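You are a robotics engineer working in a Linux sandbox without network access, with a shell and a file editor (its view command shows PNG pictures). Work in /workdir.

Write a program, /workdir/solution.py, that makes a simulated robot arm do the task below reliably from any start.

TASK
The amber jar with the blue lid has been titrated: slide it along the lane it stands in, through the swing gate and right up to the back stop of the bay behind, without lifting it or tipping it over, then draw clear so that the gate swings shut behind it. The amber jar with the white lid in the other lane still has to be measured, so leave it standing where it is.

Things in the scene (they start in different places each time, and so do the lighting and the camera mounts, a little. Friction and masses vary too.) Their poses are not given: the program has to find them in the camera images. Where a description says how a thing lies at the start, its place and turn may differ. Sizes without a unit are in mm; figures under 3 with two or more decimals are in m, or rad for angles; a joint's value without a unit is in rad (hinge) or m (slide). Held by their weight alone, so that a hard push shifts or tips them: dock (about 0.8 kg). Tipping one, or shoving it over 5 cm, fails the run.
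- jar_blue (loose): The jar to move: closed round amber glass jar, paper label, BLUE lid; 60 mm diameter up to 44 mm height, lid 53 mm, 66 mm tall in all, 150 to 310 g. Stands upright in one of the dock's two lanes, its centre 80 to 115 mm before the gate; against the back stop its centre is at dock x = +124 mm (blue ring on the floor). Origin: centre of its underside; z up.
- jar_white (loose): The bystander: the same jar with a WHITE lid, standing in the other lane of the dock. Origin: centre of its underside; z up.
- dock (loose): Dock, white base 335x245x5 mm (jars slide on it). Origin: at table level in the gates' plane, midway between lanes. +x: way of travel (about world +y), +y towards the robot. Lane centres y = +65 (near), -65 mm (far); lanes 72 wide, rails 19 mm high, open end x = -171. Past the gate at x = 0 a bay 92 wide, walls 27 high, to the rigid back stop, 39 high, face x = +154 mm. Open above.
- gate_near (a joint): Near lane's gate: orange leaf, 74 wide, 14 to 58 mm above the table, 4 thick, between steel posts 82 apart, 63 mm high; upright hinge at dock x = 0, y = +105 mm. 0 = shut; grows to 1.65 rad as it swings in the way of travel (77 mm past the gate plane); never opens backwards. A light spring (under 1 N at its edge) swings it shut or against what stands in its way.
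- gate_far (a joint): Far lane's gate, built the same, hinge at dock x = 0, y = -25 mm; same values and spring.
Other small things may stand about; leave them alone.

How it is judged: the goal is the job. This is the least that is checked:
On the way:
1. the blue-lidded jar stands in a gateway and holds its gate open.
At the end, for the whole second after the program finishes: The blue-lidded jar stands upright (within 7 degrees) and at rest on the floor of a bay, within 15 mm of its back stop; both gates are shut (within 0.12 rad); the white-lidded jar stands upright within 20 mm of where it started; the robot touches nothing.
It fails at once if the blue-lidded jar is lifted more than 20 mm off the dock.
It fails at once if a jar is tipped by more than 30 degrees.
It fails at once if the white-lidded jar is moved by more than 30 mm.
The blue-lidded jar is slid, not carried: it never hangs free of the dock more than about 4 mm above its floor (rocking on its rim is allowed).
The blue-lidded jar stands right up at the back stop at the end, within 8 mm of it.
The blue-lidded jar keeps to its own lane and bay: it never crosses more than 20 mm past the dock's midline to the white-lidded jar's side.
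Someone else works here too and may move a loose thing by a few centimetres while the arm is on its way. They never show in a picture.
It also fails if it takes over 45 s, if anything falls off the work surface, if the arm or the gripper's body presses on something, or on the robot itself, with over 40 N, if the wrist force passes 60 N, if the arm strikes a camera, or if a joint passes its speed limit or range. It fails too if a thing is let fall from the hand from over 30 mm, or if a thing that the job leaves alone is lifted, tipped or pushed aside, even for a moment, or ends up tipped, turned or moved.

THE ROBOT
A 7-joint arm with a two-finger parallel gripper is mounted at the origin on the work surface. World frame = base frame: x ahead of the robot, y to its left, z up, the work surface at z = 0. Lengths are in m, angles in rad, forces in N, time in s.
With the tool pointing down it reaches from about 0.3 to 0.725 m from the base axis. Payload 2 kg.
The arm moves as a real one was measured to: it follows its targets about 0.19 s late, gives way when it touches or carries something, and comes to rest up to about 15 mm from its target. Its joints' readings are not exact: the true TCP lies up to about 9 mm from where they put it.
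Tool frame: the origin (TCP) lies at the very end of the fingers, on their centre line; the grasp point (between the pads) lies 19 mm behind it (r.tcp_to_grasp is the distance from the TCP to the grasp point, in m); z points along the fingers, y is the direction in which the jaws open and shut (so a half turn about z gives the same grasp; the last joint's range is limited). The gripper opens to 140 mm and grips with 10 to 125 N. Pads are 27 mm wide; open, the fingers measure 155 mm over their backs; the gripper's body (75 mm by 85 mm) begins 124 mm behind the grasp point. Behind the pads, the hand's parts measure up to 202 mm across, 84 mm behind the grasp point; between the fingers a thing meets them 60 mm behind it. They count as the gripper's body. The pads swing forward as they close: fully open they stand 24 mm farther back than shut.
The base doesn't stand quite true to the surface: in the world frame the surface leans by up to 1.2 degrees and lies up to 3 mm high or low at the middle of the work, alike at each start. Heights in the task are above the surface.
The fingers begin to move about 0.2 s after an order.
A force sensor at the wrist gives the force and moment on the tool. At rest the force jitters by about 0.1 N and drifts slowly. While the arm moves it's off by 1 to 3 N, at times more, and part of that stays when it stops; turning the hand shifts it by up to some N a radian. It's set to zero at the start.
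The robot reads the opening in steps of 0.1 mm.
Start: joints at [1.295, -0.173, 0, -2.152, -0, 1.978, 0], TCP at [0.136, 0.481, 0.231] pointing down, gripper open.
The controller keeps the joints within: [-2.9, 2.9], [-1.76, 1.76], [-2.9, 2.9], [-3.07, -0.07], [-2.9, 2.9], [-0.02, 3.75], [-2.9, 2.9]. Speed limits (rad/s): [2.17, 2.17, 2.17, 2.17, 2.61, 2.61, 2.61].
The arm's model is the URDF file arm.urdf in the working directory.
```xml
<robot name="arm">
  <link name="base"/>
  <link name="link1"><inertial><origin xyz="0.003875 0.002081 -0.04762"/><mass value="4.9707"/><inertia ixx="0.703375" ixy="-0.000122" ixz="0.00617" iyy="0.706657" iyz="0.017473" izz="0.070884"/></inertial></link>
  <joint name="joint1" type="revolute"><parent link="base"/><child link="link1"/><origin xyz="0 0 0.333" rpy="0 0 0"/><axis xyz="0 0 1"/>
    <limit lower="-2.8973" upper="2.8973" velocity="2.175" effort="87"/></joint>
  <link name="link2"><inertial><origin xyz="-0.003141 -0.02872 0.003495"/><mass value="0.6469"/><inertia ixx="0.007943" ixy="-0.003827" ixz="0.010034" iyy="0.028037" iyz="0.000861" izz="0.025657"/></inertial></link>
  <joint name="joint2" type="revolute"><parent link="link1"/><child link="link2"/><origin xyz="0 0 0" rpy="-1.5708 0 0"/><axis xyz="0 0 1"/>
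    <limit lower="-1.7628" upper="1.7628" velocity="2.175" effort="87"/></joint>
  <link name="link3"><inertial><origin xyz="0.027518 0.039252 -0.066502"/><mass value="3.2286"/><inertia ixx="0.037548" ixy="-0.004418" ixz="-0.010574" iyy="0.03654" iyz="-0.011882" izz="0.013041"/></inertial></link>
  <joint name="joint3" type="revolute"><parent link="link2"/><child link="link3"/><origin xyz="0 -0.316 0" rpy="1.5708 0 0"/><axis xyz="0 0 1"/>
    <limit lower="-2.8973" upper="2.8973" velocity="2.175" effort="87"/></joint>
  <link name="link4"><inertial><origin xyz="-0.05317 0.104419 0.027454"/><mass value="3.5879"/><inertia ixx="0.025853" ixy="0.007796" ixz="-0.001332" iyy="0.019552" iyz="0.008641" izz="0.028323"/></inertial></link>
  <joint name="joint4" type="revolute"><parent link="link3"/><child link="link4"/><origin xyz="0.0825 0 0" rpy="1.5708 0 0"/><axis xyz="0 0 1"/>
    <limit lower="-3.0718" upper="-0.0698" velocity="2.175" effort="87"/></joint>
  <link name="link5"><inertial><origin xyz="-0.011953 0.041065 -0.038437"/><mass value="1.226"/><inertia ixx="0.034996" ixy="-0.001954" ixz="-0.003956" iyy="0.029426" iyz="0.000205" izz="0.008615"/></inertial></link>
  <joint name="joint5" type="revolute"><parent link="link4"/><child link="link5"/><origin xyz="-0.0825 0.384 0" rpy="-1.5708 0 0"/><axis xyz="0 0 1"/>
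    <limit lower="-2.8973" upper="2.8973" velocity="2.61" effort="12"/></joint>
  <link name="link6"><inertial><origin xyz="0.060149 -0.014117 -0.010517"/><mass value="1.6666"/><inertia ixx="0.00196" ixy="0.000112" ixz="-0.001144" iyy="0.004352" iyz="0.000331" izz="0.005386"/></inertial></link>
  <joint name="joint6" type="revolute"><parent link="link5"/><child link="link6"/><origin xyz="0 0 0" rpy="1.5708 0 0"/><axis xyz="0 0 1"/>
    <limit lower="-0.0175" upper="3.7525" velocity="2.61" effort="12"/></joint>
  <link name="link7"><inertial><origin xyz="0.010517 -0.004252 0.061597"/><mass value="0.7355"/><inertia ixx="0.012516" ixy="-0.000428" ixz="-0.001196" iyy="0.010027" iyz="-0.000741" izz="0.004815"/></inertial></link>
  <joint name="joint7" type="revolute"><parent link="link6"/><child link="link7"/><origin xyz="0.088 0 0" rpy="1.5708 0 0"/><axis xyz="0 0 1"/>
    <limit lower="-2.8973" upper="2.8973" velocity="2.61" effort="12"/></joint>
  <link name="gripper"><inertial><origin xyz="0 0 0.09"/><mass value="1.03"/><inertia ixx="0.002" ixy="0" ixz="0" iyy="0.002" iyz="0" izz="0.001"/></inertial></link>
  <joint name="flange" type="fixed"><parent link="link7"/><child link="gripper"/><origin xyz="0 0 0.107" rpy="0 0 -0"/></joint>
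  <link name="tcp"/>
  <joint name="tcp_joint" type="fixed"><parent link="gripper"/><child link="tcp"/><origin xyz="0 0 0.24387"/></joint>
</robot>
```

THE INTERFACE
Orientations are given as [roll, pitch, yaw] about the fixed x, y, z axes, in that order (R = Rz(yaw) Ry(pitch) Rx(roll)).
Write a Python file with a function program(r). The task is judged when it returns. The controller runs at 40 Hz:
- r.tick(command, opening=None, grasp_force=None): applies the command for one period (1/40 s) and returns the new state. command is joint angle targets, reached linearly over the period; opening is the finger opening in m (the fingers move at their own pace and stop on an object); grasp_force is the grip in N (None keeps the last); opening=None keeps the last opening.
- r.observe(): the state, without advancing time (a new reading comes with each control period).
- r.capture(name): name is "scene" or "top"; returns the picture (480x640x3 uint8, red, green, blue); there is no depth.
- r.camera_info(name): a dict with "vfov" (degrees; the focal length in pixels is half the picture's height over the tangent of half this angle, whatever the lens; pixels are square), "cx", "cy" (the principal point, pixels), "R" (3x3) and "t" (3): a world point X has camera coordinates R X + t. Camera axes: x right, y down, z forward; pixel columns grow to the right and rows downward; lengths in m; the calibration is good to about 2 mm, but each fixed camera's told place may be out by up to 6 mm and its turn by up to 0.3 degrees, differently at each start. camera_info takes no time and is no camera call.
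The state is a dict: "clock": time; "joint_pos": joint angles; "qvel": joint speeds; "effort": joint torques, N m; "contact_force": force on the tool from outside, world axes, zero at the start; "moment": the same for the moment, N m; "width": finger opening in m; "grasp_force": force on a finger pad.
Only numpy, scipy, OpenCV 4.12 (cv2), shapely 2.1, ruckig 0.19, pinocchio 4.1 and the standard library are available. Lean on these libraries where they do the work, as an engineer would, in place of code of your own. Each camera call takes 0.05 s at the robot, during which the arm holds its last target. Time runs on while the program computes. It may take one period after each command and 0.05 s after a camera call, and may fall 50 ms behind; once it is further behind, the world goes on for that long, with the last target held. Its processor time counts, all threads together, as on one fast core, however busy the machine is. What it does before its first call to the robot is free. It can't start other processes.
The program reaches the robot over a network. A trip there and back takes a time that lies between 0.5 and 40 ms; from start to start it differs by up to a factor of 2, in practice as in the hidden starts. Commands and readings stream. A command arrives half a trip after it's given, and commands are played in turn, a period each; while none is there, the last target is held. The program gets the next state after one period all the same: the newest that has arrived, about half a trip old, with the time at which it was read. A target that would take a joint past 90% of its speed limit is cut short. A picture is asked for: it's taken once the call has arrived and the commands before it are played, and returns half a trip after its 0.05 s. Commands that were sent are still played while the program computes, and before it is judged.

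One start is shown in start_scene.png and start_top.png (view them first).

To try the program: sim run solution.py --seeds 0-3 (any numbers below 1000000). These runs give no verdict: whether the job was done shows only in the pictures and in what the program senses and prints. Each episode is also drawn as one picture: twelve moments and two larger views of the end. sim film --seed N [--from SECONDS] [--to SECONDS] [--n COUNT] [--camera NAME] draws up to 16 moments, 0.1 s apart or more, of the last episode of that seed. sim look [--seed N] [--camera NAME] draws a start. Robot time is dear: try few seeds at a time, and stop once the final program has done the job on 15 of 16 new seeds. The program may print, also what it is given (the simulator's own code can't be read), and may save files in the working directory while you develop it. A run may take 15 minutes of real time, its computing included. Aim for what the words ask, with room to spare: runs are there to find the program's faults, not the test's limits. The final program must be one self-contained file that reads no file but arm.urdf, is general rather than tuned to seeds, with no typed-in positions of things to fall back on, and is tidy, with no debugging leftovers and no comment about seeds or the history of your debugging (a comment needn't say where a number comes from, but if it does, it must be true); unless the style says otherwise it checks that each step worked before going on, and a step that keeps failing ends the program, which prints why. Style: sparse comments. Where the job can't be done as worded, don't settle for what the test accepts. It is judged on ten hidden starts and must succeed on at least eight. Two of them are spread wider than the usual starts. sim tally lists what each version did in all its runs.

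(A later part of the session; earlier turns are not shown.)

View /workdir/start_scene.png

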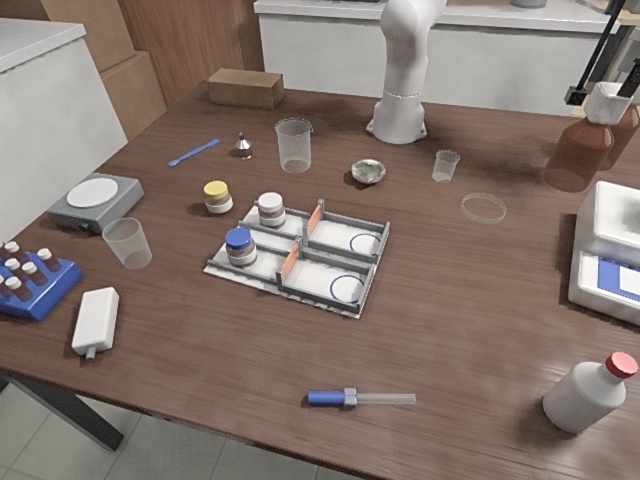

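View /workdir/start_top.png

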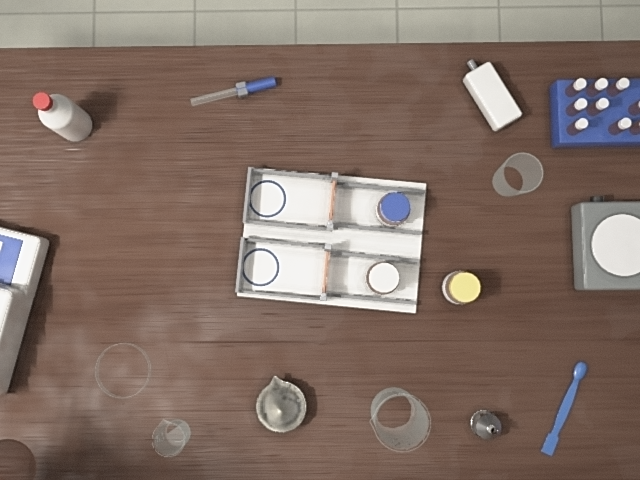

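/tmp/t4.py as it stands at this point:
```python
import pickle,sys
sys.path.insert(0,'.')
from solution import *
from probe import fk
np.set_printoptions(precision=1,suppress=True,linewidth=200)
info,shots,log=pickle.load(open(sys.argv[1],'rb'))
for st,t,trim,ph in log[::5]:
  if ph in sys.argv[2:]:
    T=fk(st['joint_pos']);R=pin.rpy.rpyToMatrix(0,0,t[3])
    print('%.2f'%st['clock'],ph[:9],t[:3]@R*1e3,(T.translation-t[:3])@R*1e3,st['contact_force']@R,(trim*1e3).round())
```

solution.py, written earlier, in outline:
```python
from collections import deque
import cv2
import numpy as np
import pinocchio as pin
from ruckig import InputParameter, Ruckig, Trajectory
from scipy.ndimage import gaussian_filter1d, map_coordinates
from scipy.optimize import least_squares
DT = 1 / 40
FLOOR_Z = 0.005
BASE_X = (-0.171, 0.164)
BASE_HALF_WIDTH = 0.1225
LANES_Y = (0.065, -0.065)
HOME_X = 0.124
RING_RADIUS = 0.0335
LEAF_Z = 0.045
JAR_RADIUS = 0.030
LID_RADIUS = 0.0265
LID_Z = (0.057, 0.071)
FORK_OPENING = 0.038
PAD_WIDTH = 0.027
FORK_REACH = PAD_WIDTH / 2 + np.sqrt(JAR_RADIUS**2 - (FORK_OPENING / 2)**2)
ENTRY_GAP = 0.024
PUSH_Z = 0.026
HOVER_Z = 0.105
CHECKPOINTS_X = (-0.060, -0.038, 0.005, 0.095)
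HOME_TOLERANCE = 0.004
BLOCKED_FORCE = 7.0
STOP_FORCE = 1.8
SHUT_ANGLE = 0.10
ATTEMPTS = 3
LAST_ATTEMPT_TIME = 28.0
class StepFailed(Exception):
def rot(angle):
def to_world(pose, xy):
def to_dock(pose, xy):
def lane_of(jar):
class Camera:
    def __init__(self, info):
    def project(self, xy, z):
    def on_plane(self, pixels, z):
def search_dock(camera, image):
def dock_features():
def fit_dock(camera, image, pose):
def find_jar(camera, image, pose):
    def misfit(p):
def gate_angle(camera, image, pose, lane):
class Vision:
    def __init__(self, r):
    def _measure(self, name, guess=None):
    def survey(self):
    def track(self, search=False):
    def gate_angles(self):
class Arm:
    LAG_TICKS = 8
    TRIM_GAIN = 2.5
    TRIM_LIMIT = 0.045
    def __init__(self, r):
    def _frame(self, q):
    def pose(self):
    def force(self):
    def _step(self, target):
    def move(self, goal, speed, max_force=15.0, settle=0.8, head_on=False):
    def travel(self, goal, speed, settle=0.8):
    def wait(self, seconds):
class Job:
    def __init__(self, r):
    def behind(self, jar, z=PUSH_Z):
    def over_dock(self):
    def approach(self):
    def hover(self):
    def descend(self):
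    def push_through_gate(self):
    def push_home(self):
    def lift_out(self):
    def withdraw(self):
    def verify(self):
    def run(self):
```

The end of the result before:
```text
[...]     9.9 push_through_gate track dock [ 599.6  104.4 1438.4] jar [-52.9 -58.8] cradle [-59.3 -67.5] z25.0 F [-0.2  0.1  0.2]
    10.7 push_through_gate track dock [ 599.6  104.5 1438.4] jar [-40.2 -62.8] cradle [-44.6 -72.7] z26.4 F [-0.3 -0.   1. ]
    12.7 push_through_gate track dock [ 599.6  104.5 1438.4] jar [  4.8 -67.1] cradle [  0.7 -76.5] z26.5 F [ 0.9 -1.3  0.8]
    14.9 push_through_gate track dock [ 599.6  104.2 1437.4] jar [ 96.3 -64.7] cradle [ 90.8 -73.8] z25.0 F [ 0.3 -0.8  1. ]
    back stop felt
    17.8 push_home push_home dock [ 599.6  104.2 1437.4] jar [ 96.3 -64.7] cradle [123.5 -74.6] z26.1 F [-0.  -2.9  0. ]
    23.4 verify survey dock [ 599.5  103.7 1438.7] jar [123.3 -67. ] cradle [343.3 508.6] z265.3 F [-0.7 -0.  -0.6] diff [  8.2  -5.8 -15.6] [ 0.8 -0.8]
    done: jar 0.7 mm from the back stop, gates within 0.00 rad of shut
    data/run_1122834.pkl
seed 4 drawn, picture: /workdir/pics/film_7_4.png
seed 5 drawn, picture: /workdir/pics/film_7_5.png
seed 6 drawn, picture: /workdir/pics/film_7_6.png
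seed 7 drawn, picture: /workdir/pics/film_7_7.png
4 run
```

```bash
cd /workdir; python3 - <<'E'
import pickle,cv2,numpy as np
from solution import *
rows=[]
for f in('1144089','1108846'):
    info,shots,log=pickle.load(open(f'data/run_{f}.pkl','rb'));print([(n,ph) for n,_,_,ph in shots])
    o=[]
    for k in(0,1,2,3,4,5,8,-1):
        n,im,st,ph=shots[k];c=Camera(info[n]).project(np.array([.6,-.04]),0).astype(int)
        o.append(cv2.resize(im[c[1]-100:c[1]+66,c[0]-76:c[0]+90,::-1],None,fx=3,fy=3,interpolation=cv2.INTER_CUBIC))
    rows+=[np.hstack(o[:4]),np.hstack(o[4:])]
cv2.imwrite('/tmp/a.png',np.vstack(rows))
E
python3 /tmp/t4.py data/run_1157083.pkl push_home lift_out;python3 /tmp/t4.py data/run_1122834.pkl push_home lift_out
```

View /tmp/a.png

```text
[('top', 'run'), ('scene', 'run'), ('scene', 'hover'), ('scene', 'hover'), ('scene', 'descend'), ('scene', 'descend'), ('scene', 'descend'), ('scene', 'hover'), ('scene', 'descend'), ('scene', 'push_through_gate'), ('scene', 'push_through_gate'), ('scene', 'push_through_gate'), ('scene', 'hover'), ('scene', 'hover'), ('scene', 'hover')]
[('top', 'run'), ('scene', 'run'), ('scene', 'hover'), ('scene', 'descend'), ('scene', 'push_through_gate'), ('scene', 'push_through_gate'), ('scene', 'push_through_gate'), ('scene', 'hover'), ('scene', 'hover'), ('scene', 'hover'), ('scene', 'hover'), ('scene', 'hover'), ('scene', 'hover')]
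15.47 push_home [ 154.3 -515.9   26. ] [ 1.5  0.3 -0.4] [-0.8 -0.3  0.4] [ 22.  12. -16.  24.  -0. -28.  16.]
15.60 push_home [ 156.4 -516.    26. ] [-0.9  0.2 -0.4] [-0.5 -0.5  0. ] [ 23.  12. -17.  23.  -0. -28.  15.]
15.72 push_home [ 158.6 -516.1   26. ] [-3.1  0.2 -0.4] [-1.3 -0.6  0. ] [ 23.  11. -18.  23.  -0. -28.  14.]
15.85 push_home [ 160.8 -516.2   26. ] [-4.6  0.1 -0.4] [-1.3 -0.9  0. ] [ 24.  11. -19.  23.  -0. -28.  14.]
15.97 push_home [ 163.1 -516.3   26. ] [-5.1  0.1 -0.4] [-1.6 -0.4  0.3] [ 25.  11. -19.  23.  -0. -28.  14.]
16.10 push_home [ 165.3 -516.4   26. ] [-4.9  0.4 -0.3] [-1.3 -0.6  0.5] [ 25.  11. -19.  23.  -0. -28.  15.]
16.23 push_home [ 166.2 -516.5   26. ] [-3.   0.6 -0.3] [-1.3 -0.7 -0.2] [ 26.  11. -19.  23.  -0. -28.  15.]
16.35 push_home [ 167.1 -516.5   26. ] [-1.2  0.6 -0.3] [-1.1 -0.6  0.3] [ 26.  11. -19.  24.  -0. -28.  15.]
16.48 push_home [ 168.6 -516.5   26. ] [-1.4  0.5 -0.2] [-1.2 -0.9  0.1] [ 25.  11. -19.  24.  -0. -28.  15.]
16.60 push_home [ 170.1 -516.5   26. ] [-1.9  0.4 -0.2] [-0.8 -0.8 -0.3] [ 25.  11. -19.  24.  -0. -28.  15.]
16.73 push_home [ 171.6 -516.5   26. ] [-2.3  0.2 -0.2] [-0.9 -0.5  0. ] [ 24.  11. -19.  24.  -0. -28.  14.]
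16.85 push_home [ 173.1 -516.5   26. ] [-2.5  0.1 -0.2] [-1.2 -0.2  0.1] [ 24.  11. -19.  24.  -0. -28.  14.]
16.98 push_home [ 174.6 -516.5   26. ] [-2.5  0.  -0.1] [-1.  -0.6  0.4] [ 24.  10. -19.  24.  -0. -28.  15.]
17.10 push_home [ 176.1 -516.5   26. ] [-2.5 -0.  -0.1] [-1.1 -0.5  0. ] [ 24.  10. -19.  24.  -0. -28.  15.]
17.23 push_home [ 177.6 -516.5   26. ] [-2.4 -0.  -0.1] [-0.9 -0.7 -0.2] [ 24.  10. -19.  24.  -0. -28.  15.]
17.35 push_home [ 179.1 -516.5   26. ] [-2.4 -0.  -0.1] [-0.9 -0.4  0.1] [ 24.  10. -19.  24.  -0. -28.  15.]
17.48 push_home [ 180.6 -516.5   26. ] [-2.4 -0.  -0.1] [-0.9 -0.5 -0.4] [ 24.  10. -19.  24.  -0. -28.  15.]
17.60 push_home [ 182.1 -516.5   26. ] [-2.4  0.  -0. ] [-1.1 -0.4 -0.3] [ 24.  10. -18.  24.  -0. -28.  15.]
17.73 push_home [ 183.6 -516.5   26. ] [-2.3 -0.  -0. ] [-0.8 -0.6 -0.3] [ 24.  10. -18.  24.  -0. -28.  15.]
17.85 push_home [ 185.1 -516.5   26. ] [-2.  -0.1 -0. ] [-1.1 -0.3 -0.6] [ 24.  10. -18.  24.  -0. -28.  15.]
17.98 push_home [ 186.6 -516.5   26. ] [-2.2 -0.1 -0. ] [-1.9 -0.9 -0. ] [ 23.  10. -18.  24.  -0. -28.  14.]
18.10 push_home [ 188.1 -516.5   26. ] [-3.8 -0.1 -0. ] [-2.  -0.8 -0.1] [ 23.  10. -18.  24.  -0. -28.  14.]
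18.23 push_home [ 189.6 -516.5   26. ] [-5.2 -0.1 -0. ] [-2.9 -0.6  0.1] [ 24.  10. -18.  24.  -0. -28.  15.]
18.35 push_home [ 190.2 -516.5   26. ] [-5.4 -0.1 -0. ] [-2.8 -0.7  0.2] [ 25.  11. -17.  25.  -0. -27.  16.]
18.48 push_home [ 190.2 -516.5   26. ] [-4.1 -0.2  0. ] [-3.2 -1.2 -0.1] [ 26.  11. -16.  25.  -0. -27.  17.]
18.60 push_home [ 190.2 -516.5   26. ] [-2.6 -0.2  0. ] [-2.7 -1.2  0. ] [ 27.  12. -15.  26.  -0. -26.  18.]
18.73 push_home [ 190.2 -516.5   26. ] [-1.4 -0.2  0. ] [-3.  -0.9  0.1] [ 28.  12. -14.  26.  -0. -26.  19.]
18.85 lift_out [ 189.1 -516.5   26. ] [ 0.5 -0.2  0.1] [-2.9 -0.9  0. ] [ 27.  12. -14.  25.  -0. -25.  19.]
18.98 lift_out [ 188.2 -516.5   26. ] [ 1.6 -0.2  0.1] [-2.8 -1.   0. ] [ 27.  11. -13.  25.  -0. -25.  18.]
19.10 lift_out [ 188.2 -516.5   26. ] [ 1.6 -0.2  0.1] [-2.7 -1.   0.1] [ 26.  11. -12.  24.  -0. -24.  18.]
19.23 lift_out [ 188.2 -516.5   26.1] [ 1.6 -0.2 -0. ] [-2.7 -0.9 -0. ] [ 24.  10. -11.  23.  -0. -23.  17.]
19.35 lift_out [ 188.2 -516.5   30. ] [ 1.6 -0.2 -3.9] [-2.7 -1.1  0.1] [ 22.   9. -10.  22.  -0. -22.  15.]
19.48 lift_out [ 188.2 -516.5   37.4] [  1.6  -0.3 -11.3] [-2.7 -1.  -0.8] [ 21.   9. -10.  20.  -0. -22.  14.]
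19.60 lift_out [ 188.2 -516.5   44.9] [  1.6  -0.5 -17.8] [-2.2 -0.9 -1.9] [ 19.   6.  -9.  19.  -0. -22.  13.]
19.73 lift_out [ 188.2 -516.5   52.4] [  1.8  -0.9 -22.3] [-1.8 -0.8 -2. ] [ 18.   0.  -8.  17.  -0. -25.  12.]
19.85 lift_out [ 188.2 -516.5   59.9] [  1.8  -1.  -23.2] [-1.4 -0.4 -2. ] [ 16.  -9.  -7.  14.  -0. -28.  10.]
19.98 lift_out [ 188.2 -516.5   67.4] [  1.9  -1.1 -20.2] [-2.5 -0.6 -1.8] [ 14. -18.  -7.  10.  -0. -30.   9.]
20.10 lift_out [ 188.2 -516.5   74.9] [  2.4  -2.5 -14.7] [-1.1  0.1 -0.5] [ 13. -24.  -6.   6.  -0. -31.   8.]
20.23 lift_out [ 188.2 -516.5   82.4] [ 2.5 -2.7 -9.1] [-0.1  0.2 -0.2] [ 11. -26.  -5.   3.  -0. -31.   7.]
20.35 lift_out [ 188.2 -516.5   89.9] [ 2.1 -1.5 -6.2] [-0.8 -0.8  0.1] [ 10. -25.  -4.   1.  -0. -30.   6.]
20.48 lift_out [ 188.2 -516.5   97.4] [ 1.5  0.2 -6.3] [0.4 0.2 0.4] [  8. -22.  -3.   1.  -0. -28.   4.]
20.60 lift_out [ 188.2 -516.5  103.9] [ 1.1  1.4 -7.2] [-0.1 -0.2  0.1] [  6. -18.  -3.   2.  -0. -27.   3.]
20.73 lift_out [ 188.2 -516.5  105. ] [ 0.9  1.8 -3.5] [-1.2 -0.2  0.1] [  5. -15.  -2.   4.  -0. -27.   2.]
20.85 lift_out [ 188.2 -516.5  105. ] [ 1.   1.6 -0.1] [-0.3 -0.3  0.5] [  3. -13.  -1.   6.  -0. -28.   1.]
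14.98 push_home [ 237.  -655.4   26. ] [-0.2  0.7 -1.1] [-1.3 -0.4  0.4] [  7.  19.  -1.  35.  -0. -30.  14.]
15.11 push_home [ 239.2 -655.4   26. ] [-2.3  0.7 -1.1] [-1.2 -0.1  0.4] [  7.  18.  -1.  35.  -0. -30.  14.]
15.23 push_home [ 241.8 -655.4   26. ] [-4.5  0.5 -1. ] [-1.3 -0.3  0. ] [  7.  18.  -1.  34.  -0. -29.  15.]
15.36 push_home [ 244.4 -655.4   26. ] [-5.6  0.1 -0.9] [-1.3 -0.4  0.2] [  8.  17.  -2.  33.  -0. -28.  15.]
15.48 push_home [ 247.  -655.4   26. ] [-5.4 -0.2 -0.8] [-0.9 -0.2 -0.1] [  9.  17.  -2.  33.  -0. -28.  16.]
15.61 push_home [ 249.6 -655.3   26. ] [-4.7 -0.1 -0.7] [-1.1 -0.1 -0.5] [ 10.  16.  -2.  34.  -0. -28.  16.]
15.73 push_home [ 252.2 -655.3   26. ] [-3.8  0.1 -0.6] [-1.3 -0.7 -0.7] [ 10.  16.  -2.  34.  -0. -29.  16.]
15.86 push_home [ 252.8 -655.3   26. ] [-1.3  0.3 -0.5] [-0.4 -0.2  0. ] [ 10.  16.  -3.  34.  -0. -29.  16.]
15.98 push_home [ 254.  -655.3   26. ] [-0.4  0.4 -0.4] [-0.6 -0.   0. ] [ 10.  16.  -3.  35.  -0. -30.  16.]
16.11 push_home [ 255.5 -655.3   26. ] [-1.1  0.3 -0.4] [-0.6 -0.  -0.1] [ 10.  16.  -3.  35.  -0. -30.  15.]
16.23 push_home [ 257.  -655.3   26. ] [-1.9  0.2 -0.3] [-0.8 -0.2 -0.6] [ 10.  15.  -4.  34.  -0. -30.  15.]
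16.36 push_home [ 258.5 -655.3   26. ] [-2.4  0.1 -0.2] [-0.8 -0.2 -0.6] [ 10.  15.  -4.  34.  -0. -30.  15.]
16.48 push_home [ 260.  -655.3   26. ] [-2.6 -0.  -0.1] [-0.8 -0.5 -0. ] [ 10.  15.  -4.  34.  -0. -30.  15.]
16.61 push_home [ 261.5 -655.3   26. ] [-2.4  0.   0. ] [-0.6 -0.3 -0.5] [ 10.  15.  -4.  34.  -0. -30.  15.]
16.73 push_home [ 263.  -655.3   26. ] [-2.3  0.1  0.1] [-0.6 -0.6 -0.4] [ 11.  15.  -5.  34.  -0. -30.  15.]
16.86 push_home [ 264.5 -655.3   26. ] [-2.2  0.1  0.1] [-0.9 -0.5 -0.4] [ 11.  15.  -5.  34.  -0. -30.  15.]
16.98 push_home [ 266.  -655.3   26. ] [-2.1  0.1  0.1] [-0.9 -0.3 -0.3] [ 11.  15.  -5.  34.  -0. -30.  15.]
17.11 push_home [ 267.5 -655.3   26. ] [-2.2  0.1  0.1] [-0.5 -0.4 -0.5] [ 11.  15.  -5.  34.  -0. -30.  15.]
17.23 push_home [ 269.  -655.3   26. ] [-2.   0.   0.1] [-0.5 -0.5  0.1] [ 11.  15.  -6.  34.  -0. -30.  15.]
17.36 push_home [ 270.5 -655.3   26. ] [-1.6  0.   0.1] [-0.4 -0.3  0.1] [ 11.  16.  -6.  34.  -0. -30.  15.]
17.48 push_home [ 272.  -655.3   26. ] [-2.3  0.2  0.1] [-2.1 -0.6 -0.4] [ 11.  16.  -6.  34.  -0. -30.  15.]
17.61 push_home [ 273.5 -655.3   26. ] [-3.8  0.2  0.1] [-2.  -0.4  0. ] [ 12.  16.  -6.  35.  -0. -30.  15.]
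17.73 push_home [ 275.  -655.3   26. ] [-5.2  0.2  0.1] [-2.7 -0.4  0.1] [ 13.  16.  -7.  35.  -0. -29.  15.]
17.86 lift_out [ 269.7 -655.    26.1] [ 0.3  0.1 -0. ] [-3.3 -0.1 -0.1] [ 14.  16.  -7.  35.  -0. -28.  15.]
17.98 lift_out [ 268.  -655.    26.1] [ 2.   0.1 -0. ] [-2.2  0.   0.3] [ 14.  15.  -7.  32.  -0. -25.  15.]
18.11 lift_out [ 267.8 -655.    26.1] [ 2.1  0.  -0. ] [-1.9  0.1  0.2] [ 14.  14.  -7.  30.  -0. -23.  14.]
18.23 lift_out [ 267.8 -655.    26.1] [ 2.1  0.  -0. ] [-1.8  0.2  0.2] [ 14.  12.  -8.  26.  -0. -20.  13.]
18.36 lift_out [ 267.8 -655.    27. ] [ 2.1  0.  -0.9] [-1.8  0.2  0.2] [ 13.   9.  -8.  22.  -0. -17.  11.]
18.48 lift_out [ 267.8 -655.    33.1] [ 2.1  0.  -7. ] [-1.6  0.2  0.2] [ 13.   7.  -8.  18.  -0. -13.  10.]
18.61 lift_out [ 267.8 -655.    40.6] [  2.1  -0.2 -14.3] [-1.7  0.1 -0.9] [ 12.   5.  -8.  14.  -0. -11.   8.]
18.73 lift_out [ 267.8 -655.    48.1] [  2.3  -1.3 -20.2] [-1.4  0.2 -1.8] [ 11.   1.  -8.  11.  -0. -11.   7.]
18.86 lift_out [ 267.8 -655.    55.6] [  1.5  -2.3 -22.8] [-1.7 -0.6 -1.3] [ 11.  -6.  -8.   8.  -0. -14.   5.]
18.98 lift_out [ 267.8 -655.    63.1] [  0.6  -2.7 -21.3] [-1.6 -0.2 -2. ] [ 10. -12.  -8.   6.  -0. -19.   4.]
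19.11 lift_out [ 267.8 -655.    70.6] [  0.6  -3.2 -16.4] [ 0.  -1.6 -0.7] [  9. -17.  -7.   4.  -0. -23.   2.]
19.23 lift_out [ 267.8 -655.    78.1] [  0.9  -3.6 -10.6] [ 0.  -0.   0.5] [  9. -19.  -6.   2.  -0. -25.   1.]
19.36 lift_out [ 267.8 -655.    85.6] [ 0.6 -2.5 -6.5] [0.3 0.1 0.1] [  8. -19.  -5.   1.  -0. -26.  -0.]
19.48 lift_out [ 267.8 -655.    93.1] [ 0.  -1.  -5.8] [-0.2  0.5 -0.3] [  7. -16.  -4.   1.  -0. -26.  -2.]
19.61 lift_out [ 267.8 -655.   100.5] [-0.5  0.2 -7.6] [ 0.2  0.1 -0.2] [  7. -13.  -3.   2.  -0. -26.  -3.]
19.73 lift_out [ 267.8 -655.   104.8] [-0.7  0.8 -7.2] [ 0.2 -0.4 -0.3] [  6. -10.  -2.   4.  -0. -25.  -5.]
19.86 lift_out [ 267.8 -655.   105. ] [-0.5  0.8 -3. ] [ 0.4 -0.2 -0.1] [  5.  -9.  -2.   6.  -0. -26.  -6.]
```

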